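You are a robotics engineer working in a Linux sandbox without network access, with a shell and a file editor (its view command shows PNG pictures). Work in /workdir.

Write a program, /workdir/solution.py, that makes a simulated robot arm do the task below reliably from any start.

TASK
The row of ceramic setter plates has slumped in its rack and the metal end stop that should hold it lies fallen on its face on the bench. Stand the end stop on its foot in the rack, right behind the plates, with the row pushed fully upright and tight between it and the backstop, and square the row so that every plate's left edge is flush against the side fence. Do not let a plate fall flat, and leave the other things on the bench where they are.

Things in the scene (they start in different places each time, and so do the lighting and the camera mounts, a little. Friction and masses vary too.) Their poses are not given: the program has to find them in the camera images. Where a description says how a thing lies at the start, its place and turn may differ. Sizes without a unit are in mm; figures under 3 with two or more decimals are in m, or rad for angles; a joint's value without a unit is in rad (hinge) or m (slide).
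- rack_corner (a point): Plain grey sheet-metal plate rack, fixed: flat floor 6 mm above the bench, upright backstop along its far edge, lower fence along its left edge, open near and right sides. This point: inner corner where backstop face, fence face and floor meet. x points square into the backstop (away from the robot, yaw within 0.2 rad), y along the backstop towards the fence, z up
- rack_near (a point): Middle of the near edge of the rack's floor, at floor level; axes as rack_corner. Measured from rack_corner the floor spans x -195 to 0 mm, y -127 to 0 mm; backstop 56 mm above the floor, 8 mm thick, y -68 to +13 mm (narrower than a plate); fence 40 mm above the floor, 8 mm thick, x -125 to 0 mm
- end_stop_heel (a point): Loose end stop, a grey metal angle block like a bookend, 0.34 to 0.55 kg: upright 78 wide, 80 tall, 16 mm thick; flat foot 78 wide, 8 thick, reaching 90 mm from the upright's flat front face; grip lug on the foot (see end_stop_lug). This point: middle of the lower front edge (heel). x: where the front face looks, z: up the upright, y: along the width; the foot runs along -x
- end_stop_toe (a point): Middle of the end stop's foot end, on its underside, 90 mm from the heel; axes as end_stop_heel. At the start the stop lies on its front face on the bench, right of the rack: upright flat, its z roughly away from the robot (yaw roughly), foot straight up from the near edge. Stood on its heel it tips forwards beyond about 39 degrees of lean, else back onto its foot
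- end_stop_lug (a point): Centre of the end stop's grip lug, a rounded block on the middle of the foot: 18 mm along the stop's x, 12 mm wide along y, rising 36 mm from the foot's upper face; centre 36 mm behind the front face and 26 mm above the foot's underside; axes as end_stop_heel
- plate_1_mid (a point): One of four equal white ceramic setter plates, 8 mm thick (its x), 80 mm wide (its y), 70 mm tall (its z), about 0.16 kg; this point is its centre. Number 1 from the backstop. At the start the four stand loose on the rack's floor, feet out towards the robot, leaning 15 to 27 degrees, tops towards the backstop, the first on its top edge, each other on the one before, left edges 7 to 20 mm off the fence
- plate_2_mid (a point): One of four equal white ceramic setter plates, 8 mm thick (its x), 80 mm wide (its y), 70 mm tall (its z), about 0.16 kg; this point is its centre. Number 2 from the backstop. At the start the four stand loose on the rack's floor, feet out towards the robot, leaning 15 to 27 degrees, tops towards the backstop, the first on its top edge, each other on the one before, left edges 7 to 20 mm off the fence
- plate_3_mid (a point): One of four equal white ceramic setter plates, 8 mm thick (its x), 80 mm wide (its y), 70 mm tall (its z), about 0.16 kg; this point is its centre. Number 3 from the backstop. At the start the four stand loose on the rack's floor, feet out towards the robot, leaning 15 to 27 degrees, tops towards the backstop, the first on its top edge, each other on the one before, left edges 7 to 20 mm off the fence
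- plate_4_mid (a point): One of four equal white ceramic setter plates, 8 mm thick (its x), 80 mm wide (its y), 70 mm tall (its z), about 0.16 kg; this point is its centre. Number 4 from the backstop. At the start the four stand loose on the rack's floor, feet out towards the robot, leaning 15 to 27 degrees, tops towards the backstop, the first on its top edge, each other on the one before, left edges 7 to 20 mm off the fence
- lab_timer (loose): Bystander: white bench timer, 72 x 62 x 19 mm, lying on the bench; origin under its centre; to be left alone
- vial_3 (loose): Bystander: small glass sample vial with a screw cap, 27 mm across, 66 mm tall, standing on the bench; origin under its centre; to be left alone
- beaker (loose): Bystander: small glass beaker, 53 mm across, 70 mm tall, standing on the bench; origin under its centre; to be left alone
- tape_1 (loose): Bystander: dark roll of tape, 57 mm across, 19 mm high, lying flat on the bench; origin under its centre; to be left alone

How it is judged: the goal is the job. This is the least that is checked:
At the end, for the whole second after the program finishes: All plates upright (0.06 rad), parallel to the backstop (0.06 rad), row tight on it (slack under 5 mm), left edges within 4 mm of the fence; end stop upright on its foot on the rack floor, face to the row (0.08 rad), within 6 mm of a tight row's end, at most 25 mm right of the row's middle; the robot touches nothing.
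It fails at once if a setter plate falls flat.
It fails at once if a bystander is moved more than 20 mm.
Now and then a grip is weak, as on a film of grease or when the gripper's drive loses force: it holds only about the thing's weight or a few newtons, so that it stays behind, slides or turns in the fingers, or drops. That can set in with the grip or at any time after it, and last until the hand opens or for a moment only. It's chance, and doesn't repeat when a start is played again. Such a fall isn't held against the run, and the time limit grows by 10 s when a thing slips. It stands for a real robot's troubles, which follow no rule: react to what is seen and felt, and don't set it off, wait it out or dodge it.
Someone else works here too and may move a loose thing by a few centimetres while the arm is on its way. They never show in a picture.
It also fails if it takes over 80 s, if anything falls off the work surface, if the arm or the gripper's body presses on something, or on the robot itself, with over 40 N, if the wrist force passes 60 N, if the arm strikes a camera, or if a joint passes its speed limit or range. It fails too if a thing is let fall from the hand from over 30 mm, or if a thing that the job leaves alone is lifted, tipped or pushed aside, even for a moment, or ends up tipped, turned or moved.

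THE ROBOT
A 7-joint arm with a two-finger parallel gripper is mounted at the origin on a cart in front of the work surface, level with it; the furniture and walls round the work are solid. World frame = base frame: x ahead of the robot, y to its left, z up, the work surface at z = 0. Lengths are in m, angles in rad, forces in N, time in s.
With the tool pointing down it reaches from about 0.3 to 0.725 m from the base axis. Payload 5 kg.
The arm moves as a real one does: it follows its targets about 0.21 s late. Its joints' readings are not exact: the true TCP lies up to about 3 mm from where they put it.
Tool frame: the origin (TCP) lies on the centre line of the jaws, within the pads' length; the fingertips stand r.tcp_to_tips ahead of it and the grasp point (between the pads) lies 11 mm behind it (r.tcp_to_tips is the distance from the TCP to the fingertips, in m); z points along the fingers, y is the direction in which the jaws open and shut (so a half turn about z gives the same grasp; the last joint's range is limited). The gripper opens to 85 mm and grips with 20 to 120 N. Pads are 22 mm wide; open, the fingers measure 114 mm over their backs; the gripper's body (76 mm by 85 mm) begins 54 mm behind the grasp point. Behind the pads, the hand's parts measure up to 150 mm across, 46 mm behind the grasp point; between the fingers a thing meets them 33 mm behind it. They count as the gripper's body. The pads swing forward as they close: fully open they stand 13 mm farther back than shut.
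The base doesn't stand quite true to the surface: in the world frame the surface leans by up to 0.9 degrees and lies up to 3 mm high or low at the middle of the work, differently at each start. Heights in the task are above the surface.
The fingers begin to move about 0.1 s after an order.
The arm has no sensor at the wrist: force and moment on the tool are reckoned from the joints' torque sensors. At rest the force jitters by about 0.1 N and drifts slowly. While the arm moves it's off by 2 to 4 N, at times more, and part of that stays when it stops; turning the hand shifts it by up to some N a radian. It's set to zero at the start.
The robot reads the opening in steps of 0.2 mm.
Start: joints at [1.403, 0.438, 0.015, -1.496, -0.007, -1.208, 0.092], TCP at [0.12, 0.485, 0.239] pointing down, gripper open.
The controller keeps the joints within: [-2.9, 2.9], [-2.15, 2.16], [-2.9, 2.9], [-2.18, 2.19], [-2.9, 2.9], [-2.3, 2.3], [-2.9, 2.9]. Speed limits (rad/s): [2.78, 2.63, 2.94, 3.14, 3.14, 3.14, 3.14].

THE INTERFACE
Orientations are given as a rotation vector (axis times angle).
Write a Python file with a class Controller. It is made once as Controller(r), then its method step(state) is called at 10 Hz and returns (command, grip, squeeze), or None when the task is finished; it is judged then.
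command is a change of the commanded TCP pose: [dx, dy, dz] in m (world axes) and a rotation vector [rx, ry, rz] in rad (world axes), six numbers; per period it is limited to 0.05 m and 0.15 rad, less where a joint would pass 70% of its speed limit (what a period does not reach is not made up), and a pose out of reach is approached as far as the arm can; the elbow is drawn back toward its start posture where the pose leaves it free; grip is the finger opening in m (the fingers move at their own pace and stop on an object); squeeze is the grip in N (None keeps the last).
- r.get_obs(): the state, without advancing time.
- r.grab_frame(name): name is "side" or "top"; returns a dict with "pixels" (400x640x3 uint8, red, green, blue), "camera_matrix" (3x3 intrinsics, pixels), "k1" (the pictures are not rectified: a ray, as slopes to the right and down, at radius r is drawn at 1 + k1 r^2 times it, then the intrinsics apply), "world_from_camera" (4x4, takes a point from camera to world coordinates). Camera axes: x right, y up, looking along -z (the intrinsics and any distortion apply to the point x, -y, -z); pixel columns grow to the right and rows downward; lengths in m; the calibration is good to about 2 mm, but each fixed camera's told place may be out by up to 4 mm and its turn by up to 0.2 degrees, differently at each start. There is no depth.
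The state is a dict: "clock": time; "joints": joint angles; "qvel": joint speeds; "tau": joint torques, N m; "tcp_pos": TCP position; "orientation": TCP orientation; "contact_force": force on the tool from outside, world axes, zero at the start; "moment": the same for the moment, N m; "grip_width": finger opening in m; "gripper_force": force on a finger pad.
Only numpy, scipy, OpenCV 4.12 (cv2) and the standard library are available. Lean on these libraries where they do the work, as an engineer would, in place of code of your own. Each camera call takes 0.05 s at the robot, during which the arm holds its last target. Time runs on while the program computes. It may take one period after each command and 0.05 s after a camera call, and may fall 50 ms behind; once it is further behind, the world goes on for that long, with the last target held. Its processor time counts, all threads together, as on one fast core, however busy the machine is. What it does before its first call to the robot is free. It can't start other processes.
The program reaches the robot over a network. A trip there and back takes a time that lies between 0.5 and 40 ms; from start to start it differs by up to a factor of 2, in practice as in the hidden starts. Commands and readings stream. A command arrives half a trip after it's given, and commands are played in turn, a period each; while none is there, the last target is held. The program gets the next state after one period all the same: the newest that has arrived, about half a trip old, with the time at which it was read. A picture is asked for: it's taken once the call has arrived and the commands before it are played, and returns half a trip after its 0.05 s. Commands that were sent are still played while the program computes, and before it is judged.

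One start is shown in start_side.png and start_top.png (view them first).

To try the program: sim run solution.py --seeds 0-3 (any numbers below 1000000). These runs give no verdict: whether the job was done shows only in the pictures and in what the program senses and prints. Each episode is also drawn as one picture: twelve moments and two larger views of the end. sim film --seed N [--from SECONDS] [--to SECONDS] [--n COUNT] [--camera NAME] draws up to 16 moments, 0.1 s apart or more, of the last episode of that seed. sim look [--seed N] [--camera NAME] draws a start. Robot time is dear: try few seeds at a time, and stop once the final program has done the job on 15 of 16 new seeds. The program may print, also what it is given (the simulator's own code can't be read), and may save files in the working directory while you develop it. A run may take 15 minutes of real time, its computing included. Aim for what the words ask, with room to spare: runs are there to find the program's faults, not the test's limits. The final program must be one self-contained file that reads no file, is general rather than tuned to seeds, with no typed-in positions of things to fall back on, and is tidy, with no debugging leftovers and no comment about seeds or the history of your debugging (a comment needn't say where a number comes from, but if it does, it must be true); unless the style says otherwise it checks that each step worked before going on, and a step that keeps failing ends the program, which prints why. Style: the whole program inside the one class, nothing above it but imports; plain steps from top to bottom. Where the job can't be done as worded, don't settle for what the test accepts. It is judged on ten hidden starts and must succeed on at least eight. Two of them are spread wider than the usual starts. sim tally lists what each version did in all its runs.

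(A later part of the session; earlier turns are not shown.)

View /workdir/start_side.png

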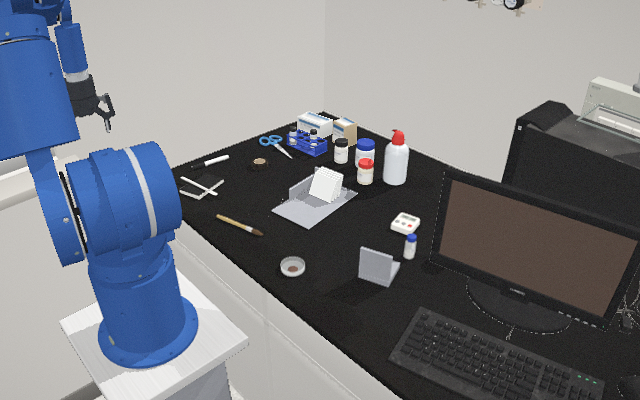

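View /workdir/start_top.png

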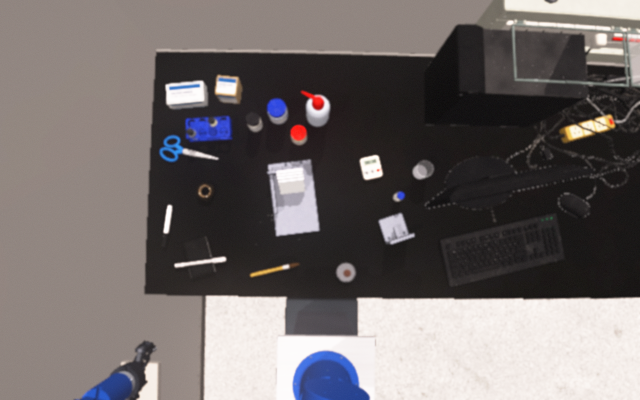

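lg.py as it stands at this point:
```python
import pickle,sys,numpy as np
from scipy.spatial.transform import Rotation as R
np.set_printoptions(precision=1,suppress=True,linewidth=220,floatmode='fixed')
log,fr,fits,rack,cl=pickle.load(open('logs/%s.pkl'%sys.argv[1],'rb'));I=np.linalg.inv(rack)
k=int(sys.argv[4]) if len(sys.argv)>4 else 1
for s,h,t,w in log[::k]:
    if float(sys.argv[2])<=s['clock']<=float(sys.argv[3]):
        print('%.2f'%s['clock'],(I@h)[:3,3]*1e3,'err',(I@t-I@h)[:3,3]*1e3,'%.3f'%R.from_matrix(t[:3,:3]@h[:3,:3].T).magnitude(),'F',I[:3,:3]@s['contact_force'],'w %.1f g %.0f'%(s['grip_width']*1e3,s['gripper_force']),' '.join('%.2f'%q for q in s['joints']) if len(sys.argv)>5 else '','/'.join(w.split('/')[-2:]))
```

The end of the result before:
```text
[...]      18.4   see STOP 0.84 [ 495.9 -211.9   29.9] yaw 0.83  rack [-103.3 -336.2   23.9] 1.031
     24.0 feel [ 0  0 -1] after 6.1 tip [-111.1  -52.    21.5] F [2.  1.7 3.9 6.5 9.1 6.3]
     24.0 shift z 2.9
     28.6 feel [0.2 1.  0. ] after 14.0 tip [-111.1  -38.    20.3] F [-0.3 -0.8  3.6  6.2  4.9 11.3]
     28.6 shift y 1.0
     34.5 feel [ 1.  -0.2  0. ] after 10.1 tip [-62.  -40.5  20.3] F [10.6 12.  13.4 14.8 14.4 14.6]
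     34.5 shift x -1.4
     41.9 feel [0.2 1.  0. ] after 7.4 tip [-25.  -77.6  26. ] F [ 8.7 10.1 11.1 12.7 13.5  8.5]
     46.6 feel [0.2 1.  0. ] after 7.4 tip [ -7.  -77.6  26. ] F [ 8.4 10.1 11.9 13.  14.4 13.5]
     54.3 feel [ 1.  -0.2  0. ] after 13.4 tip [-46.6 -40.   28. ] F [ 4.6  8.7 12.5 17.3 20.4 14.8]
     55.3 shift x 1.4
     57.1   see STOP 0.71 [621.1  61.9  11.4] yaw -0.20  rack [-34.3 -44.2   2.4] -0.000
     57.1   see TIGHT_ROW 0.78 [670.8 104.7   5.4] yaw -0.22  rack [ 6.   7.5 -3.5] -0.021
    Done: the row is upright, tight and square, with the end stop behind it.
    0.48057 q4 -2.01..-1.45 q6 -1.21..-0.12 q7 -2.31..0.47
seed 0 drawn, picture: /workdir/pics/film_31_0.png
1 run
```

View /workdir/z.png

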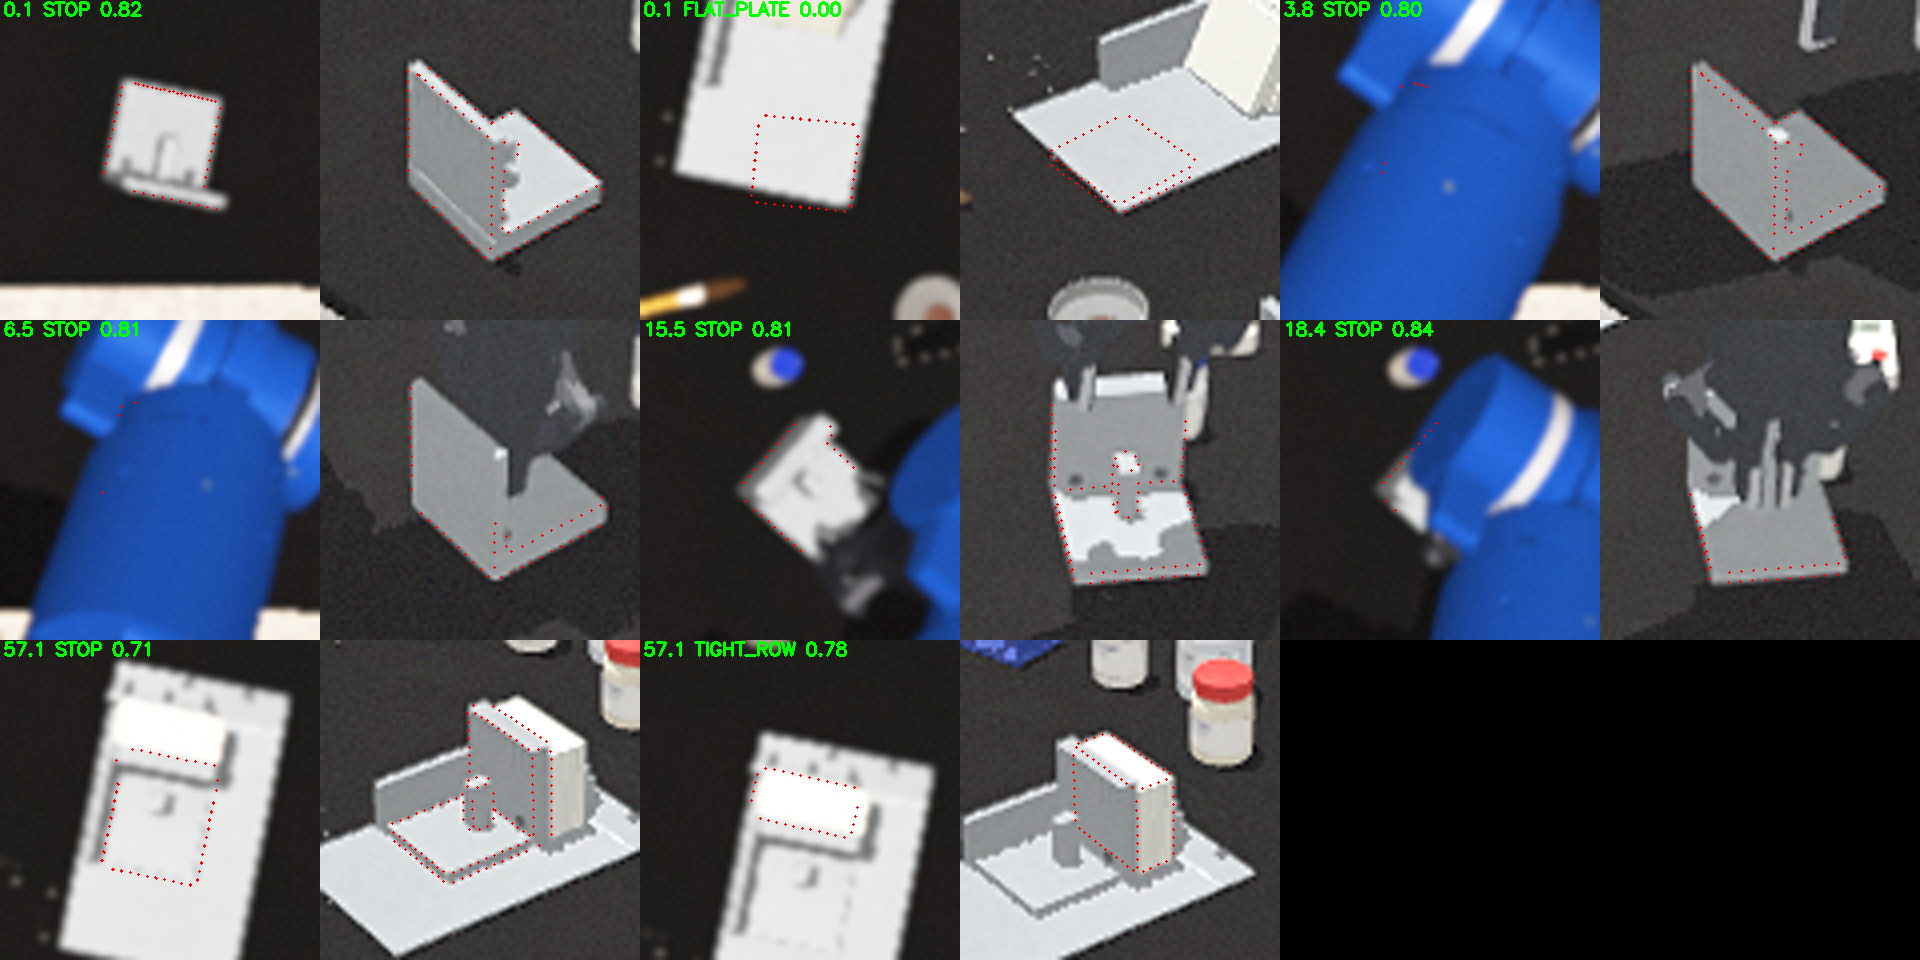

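```bash
cd /workdir; python3 lg.py 0.48057 4.9 6.6; echo; python3 lg.py 0.48057 12.6 14.6; echo; python3 lg.py 0.48057 16.6 18.4; echo;  python3 lg.py 0.48057 20 56 3
```

```text
4.92 [-203.6 -376.5   37.7] err [ -2.5  -0.6 -22.1] 0.002 F [ 4.9 -3.8 -1.4] w 45.0 g 0  grip_stop/move
5.02 [-205.1 -376.6   27.5] err [ -0.9  -0.6 -12.0] 0.002 F [ 3.5 -4.0 -1.9] w 45.0 g 0  grip_stop/settle
5.12 [-206.1 -376.6   21.0] err [ 0.0 -0.5 -5.4] 0.002 F [ 3.4 -4.9 -1.6] w 45.0 g 0  grip_stop/settle
5.22 [-206.2 -376.8   18.0] err [ 0.1 -0.4 -2.4] 0.001 F [ 3.4 -5.3  0.4] w 45.0 g 0  set_jaws/wait
5.32 [-206.3 -376.9   16.5] err [ 0.3 -0.3 -0.9] 0.001 F [ 4.6 -4.1 -2.2] w 45.0 g 0  set_jaws/wait
5.42 [-206.8 -376.8   15.2] err [ 0.8 -0.4  0.4] 0.002 F [ 3.7 -4.6 -1.1] w 33.0 g 0  set_jaws/wait
5.52 [-207.5 -376.7   14.0] err [ 1.5 -0.5  1.6] 0.004 F [ 4.6 -5.2 -1.6] w 18.0 g 0  set_jaws/wait
5.62 [-207.5 -376.8   14.0] err [ 1.5 -0.4  1.6] 0.004 F [ 3.7 -5.1 -1.0] w 9.9 g 98  set_jaws/wait
5.72 [-207.3 -376.7   14.1] err [ 1.3 -0.5  5.1] 0.003 F [ 4.4 -5.7 -3.5] w 9.9 g 98  carry/move
5.82 [-207.2 -376.5   14.4] err [ 1.2 -0.7 13.7] 0.003 F [ 3.4 -4.2 -6.3] w 9.9 g 98  carry/move
5.92 [-206.2 -376.7   16.1] err [ 0.2 -0.4 20.9] 0.000 F [ 4.4 -5.9 -6.2] w 9.9 g 98  carry/move
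6.02 [-204.0 -377.6   20.4] err [-2.0  0.4 20.1] 0.007 F [ 4.1 -3.7 -6.7] w 9.9 g 98  carry/move
6.12 [-205.6 -377.1   28.0] err [-0.4 -0.0 12.6] 0.003 F [ 3.9 -4.3 -6.4] w 9.9 g 98  check_hold/wait
6.22 [-205.8 -377.0   35.3] err [-0.2 -0.1  5.3] 0.004 F [ 5.4 -5.5 -5.5] w 9.9 g 98  check_hold/wait
6.32 [-205.7 -376.9   39.5] err [-0.3 -0.2  1.1] 0.004 F [ 3.7 -3.3 -4.7] w 9.9 g 98  check_hold/wait
6.42 [-205.8 -376.7   40.5] err [-0.2 -0.4  0.1] 0.003 F [ 4.3 -4.1 -5.1] w 9.9 g 98  check_hold/wait
6.52 [-205.7 -376.8   40.4] err [ 0.9 -0.7  0.2] 0.018 F [ 4.2 -4.0 -5.1] w 9.9 g 98  carry/move

12.63 [-110.2 -357.8   27.9] err [-0.1 -0.5 -2.1] 0.002 F [ 0.3 -2.1  3.8] w 9.9 g 98  feel/feel
12.73 [-110.2 -357.7   27.8] err [-0.2 -0.6  0.0] 0.003 F [ 0.1 -2.6  7.2] w 9.9 g 99  feel/feel
12.83 [-110.1 -357.6   27.7] err [-0.3 -0.7  0.1] 0.003 F [ 0.5 -2.9 10.7] w 9.9 g 99  feel/wait
12.93 [-110.1 -357.5   27.7] err [-0.3 -0.8  0.1] 0.004 F [ 1.2 -3.5  9.7] w 9.9 g 99  set_jaws/wait
13.03 [-110.2 -357.2   27.7] err [-0.2 -1.0  0.1] 0.004 F [ 2.3 -3.5  8.8] w 9.9 g 99  set_jaws/wait
13.13 [-110.6 -357.2   27.2] err [ 0.2 -1.1  0.6] 0.003 F [ 0.9 -2.0  4.7] w 21.9 g 0  set_jaws/wait
13.23 [-110.7 -357.3   26.9] err [ 0.3 -0.9  0.8] 0.003 F [ 0.8 -1.9  4.4] w 30.0 g 0  set_jaws/wait
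13.33 [-110.9 -356.9   27.3] err [-0.3 -2.7  0.5] 0.004 F [-0.8 -3.0  4.5] w 30.0 g 0  stand_stop_up/move
13.43 [-110.7 -356.9   27.3] err [-2.4 -6.1  0.5] 0.004 F [-1.2 -2.8  4.5] w 30.0 g 0  stand_stop_up/move
13.53 [-111.0 -357.3   27.4] err [ -4.5 -10.0   0.4] 0.004 F [-1.2 -1.9  4.4] w 30.0 g 0  stand_stop_up/move
13.63 [-111.5 -358.3   27.8] err [ -6.0 -12.5  -0.1] 0.005 F [ 0.6 -4.1  3.3] w 30.0 g 0  stand_stop_up/move
13.73 [-111.8 -360.0   28.7] err [ -6.4 -12.2  -1.0] 0.006 F [ 1.9 -1.9  3.3] w 30.0 g 0  stand_stop_up/move
13.83 [-113.2 -363.6   29.3] err [-5.5 -9.4  1.8] 0.005 F [-0.0 -2.4  4.0] w 30.0 g 0  stand_stop_up/move
13.93 [-115.4 -368.2   29.2] err [-4.6 -7.3 11.1] 0.002 F [-0.8 -3.4  3.4] w 30.0 g 0  stand_stop_up/move
14.03 [-117.3 -370.6   29.6] err [-4.6 -8.1 23.1] 0.003 F [ 0.3 -1.0  3.2] w 30.0 g 0  stand_stop_up/move
14.13 [-118.9 -371.9   32.8] err [ -4.8 -10.1  32.5] 0.005 F [-0.1 -1.7  2.8] w 30.0 g 0  stand_stop_up/move
14.23 [-120.0 -375.6   40.9] err [-5.1 -8.8 33.6] 0.003 F [-1.2 -2.2  4.0] w 30.0 g 0  stand_stop_up/move
14.33 [-121.0 -380.9   52.4] err [-4.5 -4.4 25.4] 0.007 F [ 0.3 -3.3  3.0] w 30.0 g 0  stand_stop_up/move
14.43 [-122.4 -383.9   64.5] err [-3.2 -1.5 13.8] 0.018 F [ 0.6 -2.8  3.6] w 30.0 g 0  hover_over_stop/move
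14.53 [-123.9 -385.5   72.6] err [-1.9 -0.1  7.1] 0.074 F [-0.4 -2.9  4.6] w 30.0 g 0  hover_over_stop/move

16.65 [-125.2 -377.1   40.9] err [  2.9   4.9 -31.4] 0.002 F [ 1.9  0.4 -0.4] w 45.0 g 0  grip_stop/move
16.75 [-124.6 -376.0   28.6] err [  2.5   4.1 -21.4] 0.003 F [ 1.2 -0.4 -0.4] w 45.0 g 0  grip_stop/move
16.85 [-124.0 -374.6   18.9] err [  1.9   2.7 -11.7] 0.003 F [0.9 0.3 1.1] w 45.0 g 0  grip_stop/settle
16.95 [-123.7 -373.7   12.5] err [ 1.6  1.8 -5.3] 0.003 F [ 1.2 -1.7 -1.5] w 45.0 g 0  grip_stop/settle
17.05 [-123.3 -373.4    9.6] err [ 1.2  1.5 -2.4] 0.003 F [1.5 0.5 1.6] w 45.0 g 0  grip_stop/settle
17.15 [-122.6 -373.3    9.0] err [ 0.5  1.4 -1.8] 0.002 F [1.2 0.0 1.0] w 45.0 g 0  set_jaws/wait
17.25 [-122.2 -373.2    8.9] err [ 0.1  1.3 -1.7] 0.003 F [ 1.0 -0.4  0.4] w 45.0 g 0  set_jaws/wait
17.35 [-122.1 -373.0    8.7] err [ 0.0  1.1 -1.5] 0.002 F [ 1.6 -0.8  0.2] w 33.0 g 0  set_jaws/wait
17.45 [-122.3 -372.7    8.3] err [ 0.1  0.8 -1.1] 0.002 F [ 1.2 -2.3 -0.2] w 18.0 g 0  set_jaws/wait
17.55 [-122.2 -372.7    8.3] err [ 0.0  0.8 -1.1] 0.002 F [-6.7 -2.8 47.1] w 10.1 g 100  set_jaws/wait
17.65 [-122.2 -372.7    8.3] err [0.1 0.8 3.4] 0.002 F [-6.7 -2.9 46.8] w 10.1 g 100  carry/move
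17.75 [-122.2 -372.7    8.3] err [ 0.0  0.8 14.3] 0.002 F [-7.2 -3.6 46.8] w 10.1 g 100  carry/move
17.85 [-122.2 -372.7    8.3] err [ 0.0  0.8 25.3] 0.002 F [-7.9 -5.8 46.4] w 10.1 g 100  carry/move
17.95 [-123.3 -371.7    9.3] err [ 1.2 -0.2 28.8] 0.002 F [ 2.4 -1.4 -3.6] w 9.9 g 98  carry/move
18.05 [-126.8 -369.4   15.2] err [ 4.7 -2.5 22.8] 0.012 F [ 1.2  0.7 -4.4] w 9.9 g 98  check_hold/wait
18.15 [-125.3 -369.1   26.0] err [ 3.1 -2.8 12.1] 0.009 F [ 1.3 -0.2 -4.4] w 9.9 g 98  check_hold/wait
18.25 [-121.2 -370.0   35.0] err [-0.9 -1.9  3.1] 0.005 F [ 1.7 -0.5 -3.7] w 9.9 g 98  check_hold/wait
18.35 [-120.6 -370.0   37.9] err [-1.5 -1.9  0.2] 0.006 F [ 2.3 -1.9 -4.4] w 9.9 g 98  check_hold/wait

20.27 [-136.6 -146.1   42.5] err [ 2.9 55.9 -4.4] 0.139 F [ 4.1 -4.0 -4.1] w 9.9 g 98  carry/move
20.57 [-133.2  -91.4   42.2] err [ 0.4 12.9 -4.4] 0.039 F [ 3.4 -2.8 -3.9] w 9.9 g 98  set_stop_in_rack/move
20.87 [-131.1  -81.2   42.4] err [ 1.4  9.8 -8.7] 0.011 F [ 4.1 -5.8 -3.1] w 9.9 g 98  set_stop_in_rack/move
21.17 [-130.9  -69.7   34.3] err [ 5.7  9.1 -6.9] 0.002 F [ 3.5 -3.7 -2.9] w 9.9 g 98  set_stop_in_rack/move
21.47 [-127.2  -61.3   28.0] err [ 5.0  7.8 -4.6] 0.004 F [ 2.5 -4.5 -5.6] w 9.9 g 98  set_stop_in_rack/move
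21.77 [-123.0  -53.9   24.1] err [ 1.0  1.0 -1.0] 0.001 F [ 4.7 -2.8 -3.9] w 9.9 g 98  feel/wait
22.07 [-120.6  -52.3   22.5] err [-1.3 -0.7 -0.6] 0.002 F [ 3.9 -4.1 -3.0] w 9.9 g 98  feel/feel
22.37 [-122.2  -53.0   20.6] err [0.3 0.0 0.0] 0.002 F [ 3.8 -3.1 -3.8] w 9.9 g 98  feel/feel
22.67 [-121.7  -52.5   21.3] err [-0.3 -0.4 -1.8] 0.002 F [ 4.6 -4.4 -4.6] w 9.9 g 98  feel/feel
22.97 [-121.9  -52.6   20.0] err [-0.1 -0.3 -1.7] 0.001 F [ 4.8 -4.1 -3.8] w 9.9 g 98  feel/feel
23.27 [-121.9  -52.6   18.8] err [-0.1 -0.3 -1.7] 0.001 F [ 3.4 -4.1 -4.0] w 9.9 g 98  feel/feel
23.57 [-121.9  -52.6   17.6] err [-0.1 -0.3 -1.7] 0.001 F [ 4.4 -4.4 -3.8] w 9.9 g 98  feel/feel
23.87 [-121.6  -52.7   16.8] err [-0.4 -0.3  0.2] 0.002 F [ 4.0 -5.8  3.5] w 9.9 g 99  feel/wait
24.17 [-121.6  -52.4   17.8] err [-0.4 -0.6  1.0] 0.003 F [ 4.8 -4.7 -4.5] w 9.9 g 98  feel/wait
24.47 [-120.8  -52.0   19.5] err [-1.2  0.3 -0.7] 0.005 F [ 4.7 -5.6 -3.4] w 9.9 g 98  feel/feel
24.77 [-121.0  -51.0   19.4] err [-1.0  0.5 -0.6] 0.004 F [ 2.8 -4.0 -3.5] w 9.9 g 98  feel/feel
25.07 [-121.7  -50.2   19.3] err [-0.3  0.8 -0.5] 0.002 F [ 4.0 -4.6 -4.3] w 9.9 g 98  feel/feel
25.37 [-121.7  -49.0   19.3] err [-0.2  0.8 -0.5] 0.002 F [ 4.0 -4.3 -4.5] w 9.9 g 98  feel/feel
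25.67 [-122.1  -47.9   19.3] err [ 0.1  0.9 -0.5] 0.001 F [ 4.4 -4.6 -3.5] w 9.9 g 98  feel/feel
25.97 [-122.2  -46.8   19.3] err [ 0.2  1.0 -0.5] 0.001 F [ 4.4 -5.0 -2.4] w 9.9 g 98  feel/feel
26.27 [-122.1  -45.6   19.3] err [ 0.1  1.0 -0.5] 0.001 F [ 4.0 -5.1 -3.8] w 9.9 g 98  feel/feel
26.57 [-122.0  -44.3   19.3] err [ 0.1  0.9 -0.5] 0.001 F [ 3.4 -5.6 -3.9] w 9.9 g 98  feel/feel
26.87 [-121.9  -43.2   19.3] err [-0.1  1.0 -0.5] 0.001 F [ 3.7 -6.3 -4.5] w 9.9 g 98  feel/feel
27.17 [-121.8  -42.1   19.3] err [-0.1  1.2 -0.5] 0.002 F [ 4.5 -4.5 -4.5] w 9.9 g 98  feel/feel
27.47 [-121.7  -41.2   19.2] err [-0.2  1.4 -0.4] 0.002 F [ 4.7 -4.4 -4.1] w 9.9 g 98  feel/feel
27.77 [-122.3  -40.7   19.0] err [ 0.4  2.1 -0.2] 0.002 F [ 3.6 -5.1 -4.6] w 9.9 g 98  feel/feel
28.07 [-122.3  -39.9   18.9] err [ 0.3  2.5 -0.1] 0.002 F [ 3.5 -4.6 -4.0] w 9.9 g 98  feel/feel
28.37 [-123.0  -39.0   18.9] err [ 1.0  0.0 -0.1] 0.003 F [  4.9 -11.1  -3.8] w 9.9 g 98  feel/feel
28.67 [-123.0  -38.9   18.8] err [ 5.0 -1.6 -0.0] 0.004 F [  2.9 -18.1  -2.8] w 9.9 g 98  push_row_upright/move
28.97 [-122.2  -39.0   18.8] err [ 8.1 -1.5 -0.0] 0.005 F [  2.2 -14.0  -4.2] w 9.9 g 98  push_row_upright/move
29.27 [-116.5  -38.9   21.3] err [12.2 -1.6 -2.5] 0.002 F [  2.8 -15.8  -6.0] w 9.9 g 98  push_row_upright/move
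29.57 [-105.9  -38.9   24.3] err [13.0 -1.6 -5.5] 0.005 F [  0.5 -17.1  -3.3] w 9.9 g 98  push_row_upright/move
29.87 [-95.0 -38.8  23.9] err [10.3 -1.7 -5.1] 0.004 F [ -0.3 -16.9  -3.5] w 9.9 g 98  push_row_upright/move
30.17 [-87.0 -38.8  23.9] err [ 4.0 -1.7 -5.1] 0.004 F [  0.6 -15.5  -3.8] w 9.9 g 98  feel/wait
30.47 [-84.9 -38.7  23.8] err [ 2.7 -1.8 -5.0] 0.004 F [  1.4 -16.2  -4.4] w 9.9 g 98  feel/feel
30.77 [-83.8 -38.7  24.2] err [ 2.9 -1.8 -5.4] 0.005 F [  0.2 -16.6  -4.1] w 9.9 g 98  feel/feel
31.07 [-82.4 -38.7  24.2] err [ 2.6 -1.8 -5.4] 0.006 F [  0.5 -17.5  -2.1] w 9.9 g 98  feel/feel
31.37 [-81.4 -38.7  24.0] err [ 2.8 -1.8 -5.2] 0.006 F [  0.8 -16.9  -3.6] w 9.9 g 98  feel/feel
31.67 [-80.2 -38.7  24.0] err [ 2.9 -1.8 -5.2] 0.006 F [  0.5 -16.6  -3.8] w 9.9 g 98  feel/feel
31.97 [-79.0 -38.7  24.0] err [ 2.9 -1.8 -5.2] 0.006 F [  1.2 -16.7  -4.1] w 9.9 g 98  feel/feel
32.27 [-77.8 -38.7  24.0] err [ 2.8 -1.8 -5.2] 0.006 F [  0.8 -16.5  -3.5] w 9.9 g 98  feel/feel
32.57 [-76.5 -38.7  24.0] err [ 2.8 -1.8 -5.2] 0.006 F [  0.6 -16.9  -4.6] w 9.9 g 98  feel/feel
32.87 [-75.3 -38.7  24.1] err [ 2.8 -1.8 -5.3] 0.006 F [ -1.0 -17.2  -3.2] w 9.9 g 98  feel/feel
33.17 [-74.1 -38.7  24.1] err [ 2.7 -1.8 -5.3] 0.006 F [ -0.2 -16.1  -3.1] w 9.9 g 98  feel/feel
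33.47 [-73.2 -38.7  24.0] err [ 3.0 -1.8 -5.2] 0.006 F [ -2.1 -15.5  -1.1] w 9.9 g 98  feel/feel
33.77 [-73.0 -38.7  23.7] err [ 4.1 -1.8 -4.9] 0.005 F [ -6.8 -14.8  -0.4] w 9.9 g 99  feel/feel
34.07 [-72.9 -38.7  23.3] err [ 5.2 -1.8 -4.5] 0.005 F [-11.3 -15.1   0.5] w 9.9 g 99  feel/feel
34.37 [-72.9 -38.7  22.8] err [ 0.0 -1.8 -4.0] 0.006 F [-13.8 -15.5   0.9] w 9.9 g 99  feel/wait
34.67 [-73.1 -38.8  22.2] err [ 0.2 -1.7 -4.9] 0.004 F [-0.1 -8.2 -0.6] w 9.9 g 98  set_jaws/wait
34.97 [-71.6 -37.8  21.5] err [-1.9 -2.7  0.6] 0.006 F [ 5.2 -4.2 -0.5] w 30.0 g 0  push_row_upright/move
35.27 [-73.9 -39.0  21.3] err [-5.2 -1.5 40.8] 0.002 F [ 4.2 -4.6 -1.3] w 30.0 g 0  push_row_upright/move
35.57 [-77.8 -38.9  59.6] err [-1.8 -3.9  7.5] 0.042 F [ 3.9 -5.6  0.4] w 30.0 g 0  square_row/move
35.87 [-82.2 -45.2  66.5] err [ 3.9 -9.3  2.3] 0.209 F [ 4.3 -3.4  0.4] w 30.0 g 0  square_row/move
36.17 [-81.9 -56.4  67.6] err [  5.6 -16.9   3.9] 0.351 F [ 5.2 -2.2  1.6] w 30.0 g 0  square_row/move
36.47 [-81.0 -74.8  69.3] err [  6.9 -19.7   5.1] 0.406 F [3.9 0.0 0.9] w 30.0 g 0  square_row/move
36.77 [-76.8 -94.9  72.5] err [  4.8 -18.4   4.6] 0.369 F [ 1.9 -0.1  2.2] w 30.0 g 0  square_row/move
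37.07 [ -75.5 -115.4   77.9] err [ 4.7 -9.5  0.8] 0.242 F [-0.1  0.4  1.0] w 30.0 g 0  square_row/move
37.37 [ -73.6 -126.9   79.1] err [ 6.1 -0.1 -4.0] 0.069 F [ 0.4 -0.3  2.1] w 30.0 g 0  square_row/move
37.67 [ -64.8 -127.4   76.4] err [ 27.9   2.8 -40.8] 0.008 F [-2.8 -0.6  3.7] w 3.8 g 0  square_row/move
37.97 [ -42.6 -123.2   38.7] err [ 17.0   0.3 -17.6] 0.012 F [-0.9  0.6 -0.1] w 3.0 g 0  square_row/move
38.27 [ -28.3 -122.7   22.2] err [ 2.7 10.9 -1.1] 0.005 F [ 0.8 -0.1  0.6] w 3.0 g 0  square_row/move
38.57 [ -25.4 -112.0   22.9] err [-0.3 13.8 -1.8] 0.002 F [-1.1 -0.4  1.8] w 3.0 g 0  square_row/move
38.87 [-25.9 -98.5  21.5] err [ 0.2  3.7 -0.4] 0.002 F [-0.7 -1.3  1.5] w 3.0 g 0  feel/wait
39.17 [-25.0 -95.0  21.6] err [-0.7  1.0 -0.5] 0.002 F [-2.8  1.0  1.9] w 3.0 g 0  feel/feel
39.47 [-23.5 -94.2  21.7] err [-2.1  1.4 -0.7] 0.006 F [-1.4 -0.8  1.5] w 3.0 g 0  feel/feel
39.77 [-25.0 -92.6  21.6] err [-0.7  1.0 -0.6] 0.002 F [-0.8 -0.1  2.8] w 3.0 g 0  feel/feel
40.07 [-25.4 -91.3  21.6] err [-0.2  0.9 -0.5] 0.001 F [-0.7 -0.1  1.0] w 3.0 g 0  feel/feel
40.37 [-25.5 -90.1  21.6] err [-0.1  1.0 -0.5] 0.001 F [-0.8 -0.8  1.7] w 3.0 g 1  feel/feel
40.67 [-25.6 -88.9  21.6] err [-0.1  0.9 -0.5] 0.001 F [-0.9  0.7  2.9] w 3.0 g 1  feel/feel
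40.97 [-25.6 -87.8  21.5] err [-0.1  1.0 -0.5] 0.001 F [-2.5 -1.6  2.8] w 3.0 g 1  feel/feel
41.27 [-25.4 -87.6  21.5] err [-0.2  2.0 -0.4] 0.001 F [-2.6 -7.1  4.3] w 3.0 g 4  feel/feel
41.57 [-25.2 -87.5  21.5] err [-0.4  3.1 -0.4] 0.002 F [ -3.5 -11.0   5.9] w 3.0 g 6  feel/feel
41.87 [-25.2 -87.5  21.5] err [-0.5 -3.4 -0.4] 0.002 F [-1.8 -8.4  3.4] w 3.0 g 5  square_row/move
42.17 [-26.8 -88.6  21.6] err [  1.1 -31.7  -0.6] 0.008 F [-0.8  0.5  0.5] w 3.0 g 0  square_row/move
42.47 [ -25.3 -117.8   21.5] err [13.1 -6.0 -0.5] 0.002 F [-0.5 -1.2  1.5] w 3.0 g 0  square_row/move
42.77 [ -11.8 -125.2   22.3] err [ 4.2  4.8 -1.2] 0.007 F [-0.4  0.2  1.9] w 3.0 g 0  square_row/move
43.07 [  -8.7 -119.6   20.8] err [ 1.1 12.8  0.3] 0.003 F [-1.7 -1.3  2.4] w 3.0 g 0  square_row/move
43.37 [  -9.9 -107.0   20.4] err [ 2.2 11.3  0.6] 0.008 F [-1.6  0.9  0.3] w 3.0 g 0  square_row/move
43.67 [ -8.3 -96.0  20.6] err [0.7 1.2 0.5] 0.003 F [-2.0 -0.0  2.0] w 3.0 g 0  feel/wait
43.97 [ -8.3 -94.7  20.5] err [0.6 1.1 0.6] 0.003 F [-1.4 -1.1  2.1] w 3.0 g 0  feel/feel
44.27 [ -8.8 -93.2  20.4] err [1.1 0.8 0.6] 0.003 F [-1.2 -1.4  1.5] w 3.0 g 0  feel/feel
44.57 [ -8.0 -92.1  20.9] err [0.4 0.9 0.1] 0.002 F [-2.2 -1.0  0.7] w 3.0 g 0  feel/feel
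44.87 [ -8.0 -90.8  21.1] err [ 0.3  0.8 -0.1] 0.002 F [-1.7 -1.6  0.8] w 3.0 g 0  feel/feel
45.17 [ -7.6 -89.7  21.3] err [-0.1  0.9 -0.2] 0.001 F [-1.3 -2.6  0.2] w 3.0 g 0  feel/feel
45.47 [ -7.3 -88.5  22.0] err [-0.3  0.9 -0.9] 0.001 F [-1.5 -2.0  0.3] w 3.0 g 0  feel/feel
45.77 [ -7.3 -87.7  22.2] err [-0.4  1.3 -1.2] 0.002 F [-1.6 -2.9  0.9] w 3.0 g 1  feel/feel
46.07 [ -7.3 -87.5  22.1] err [-0.4  2.3 -1.1] 0.002 F [-2.2 -8.3  3.1] w 3.0 g 4  feel/feel
46.37 [ -7.1 -87.4  22.1] err [-0.6 -0.0 -1.1] 0.003 F [ -6.6 -12.9   5.4] w 3.0 g 6  feel/feel
46.67 [ -7.1 -87.4  22.1] err [ -0.5 -12.6  -1.0] 0.003 F [ -5.1 -13.3   5.7] w 3.0 g 6  square_row/move
46.97 [ -5.2 -97.5  23.4] err [ -2.5 -26.3  -2.3] 0.009 F [-2.2  1.2  0.4] w 3.0 g 0  square_row/move
47.27 [  -5.5 -124.2   24.5] err [-26.6  -1.1  19.5] 0.010 F [-2.2  0.4  2.5] w 3.0 g 0  square_row/move
47.57 [ -33.4 -121.0   42.3] err [-34.2  -6.6  34.8] 0.009 F [-1.3  0.6  1.7] w 3.0 g 0  square_row/move
47.87 [ -62.5 -124.3   75.8] err [-8.3 -0.9  3.8] 0.053 F [-0.7  0.7  3.3] w 3.0 g 0  tighten_row/move
48.17 [ -71.0 -126.3   78.1] err [-0.6 14.2 -1.1] 0.218 F [-0.9 -0.9  1.2] w 39.9 g 0  tighten_row/move
48.47 [ -72.0 -111.9   76.1] err [-0.9 20.4 -3.1] 0.363 F [0.4 0.4 3.2] w 39.9 g 0  tighten_row/move
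48.77 [-73.2 -92.1  71.9] err [-1.1 23.2 -3.3] 0.409 F [ 2.3 -0.9  1.0] w 39.9 g 0  tighten_row/move
49.07 [-78.9 -70.2  69.7] err [ 3.4 20.0 -4.8] 0.344 F [ 3.7 -3.6  2.5] w 39.9 g 0  tighten_row/move
49.37 [-77.6 -54.4  65.7] err [ 1.5 13.7 -2.6] 0.189 F [ 3.4 -3.8  0.5] w 39.9 g 0  tighten_row/move
49.67 [-77.1 -43.4  64.9] err [  3.0   3.4 -16.4] 0.028 F [ 3.5 -3.6  0.7] w 39.9 g 0  tighten_row/move
49.97 [-72.8 -40.5  53.3] err [  2.7   0.5 -32.3] 0.009 F [ 4.0 -3.9  3.3] w 39.9 g 0  tighten_row/move
50.27 [-70.7 -40.4  23.1] err [ 0.9  0.4 -2.1] 0.002 F [ 3.8 -4.1  2.0] w 39.9 g 0  feel/feel
50.57 [-70.9 -40.8  18.7] err [2.3 0.8 2.2] 0.005 F [ 4.0 -3.7  0.4] w 39.9 g 0  feel/feel
50.87 [-68.5 -39.9  21.3] err [ 1.2 -0.1 -0.3] 0.001 F [ 3.5 -3.8  1.5] w 39.9 g 0  feel/feel
51.17 [-67.4 -39.8  21.3] err [ 1.2 -0.2 -0.4] 0.001 F [ 2.7 -5.1  1.1] w 39.9 g 0  feel/feel
51.47 [-66.1 -39.7  21.5] err [ 1.2 -0.3 -0.5] 0.001 F [ 3.3 -3.2  1.2] w 39.9 g 0  feel/feel
51.77 [-64.9 -39.7  21.5] err [ 1.2 -0.3 -0.5] 0.001 F [ 4.5 -4.4  1.5] w 39.9 g 0  feel/feel
52.07 [-63.7 -39.7  21.5] err [ 1.2 -0.3 -0.5] 0.001 F [ 3.7 -5.0  0.1] w 39.9 g 0  feel/feel
52.37 [-62.5 -39.7  21.5] err [ 1.1 -0.3 -0.5] 0.001 F [ 3.5 -5.4 -1.0] w 39.9 g 0  feel/feel
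52.67 [-61.3 -39.7  21.5] err [ 1.2 -0.3 -0.5] 0.001 F [ 4.7 -5.2 -0.4] w 39.9 g 0  feel/feel
52.97 [-60.1 -39.7  21.5] err [ 1.2 -0.3 -0.5] 0.001 F [ 4.5 -4.3  0.9] w 39.9 g 0  feel/feel
53.27 [-59.0 -39.7  21.4] err [ 1.3 -0.3 -0.5] 0.001 F [ 3.9 -3.5  2.8] w 39.9 g 1  feel/feel
53.57 [-57.8 -39.7  21.4] err [ 1.2 -0.3 -0.5] 0.001 F [ 2.8 -3.9  2.5] w 39.9 g 1  feel/feel
53.87 [-57.0 -39.7  21.3] err [ 1.6 -0.3 -0.3] 0.000 F [-4.9 -4.9  7.1] w 39.9 g 4  feel/feel
54.17 [-56.7 -39.7  21.1] err [-0.1 -0.3 -0.2] 0.001 F [-16.6  -4.0  19.4] w 40.1 g 10  feel/wait
54.47 [-57.4 -40.6  21.4] err [-8.4  0.6  4.2] 0.003 F [ 3.2 -2.6  2.4] w 39.9 g 0  tighten_row/move
54.77 [-65.4 -36.0  27.4] err [-12.1  -4.0  54.5] 0.007 F [ 4.5 -3.7  0.7] w 39.9 g 0  tighten_row/move
55.07 [-75.8 -37.6  82.4] err [-13.4  -2.4  55.9] 0.006 F [ 5.0 -4.2  1.6] w 39.9 g 0  tighten_row/move
55.37 [-89.4 -39.1 134.0] err [-16.4   8.5  11.4] 0.048 F [ 3.6 -3.4  1.7] w 39.9 g 0  park/move
55.67 [-106.1  -28.7  146.2] err [-76.7  44.4  10.9] 0.230 F [ 5.1 -4.7  2.4] w 39.9 g 0  park/move
55.97 [-179.5   12.7  159.2] err [-124.9   76.3   16.3] 0.384 F [ 4.9 -4.1  0.3] w 39.9 g 0  park/move
```

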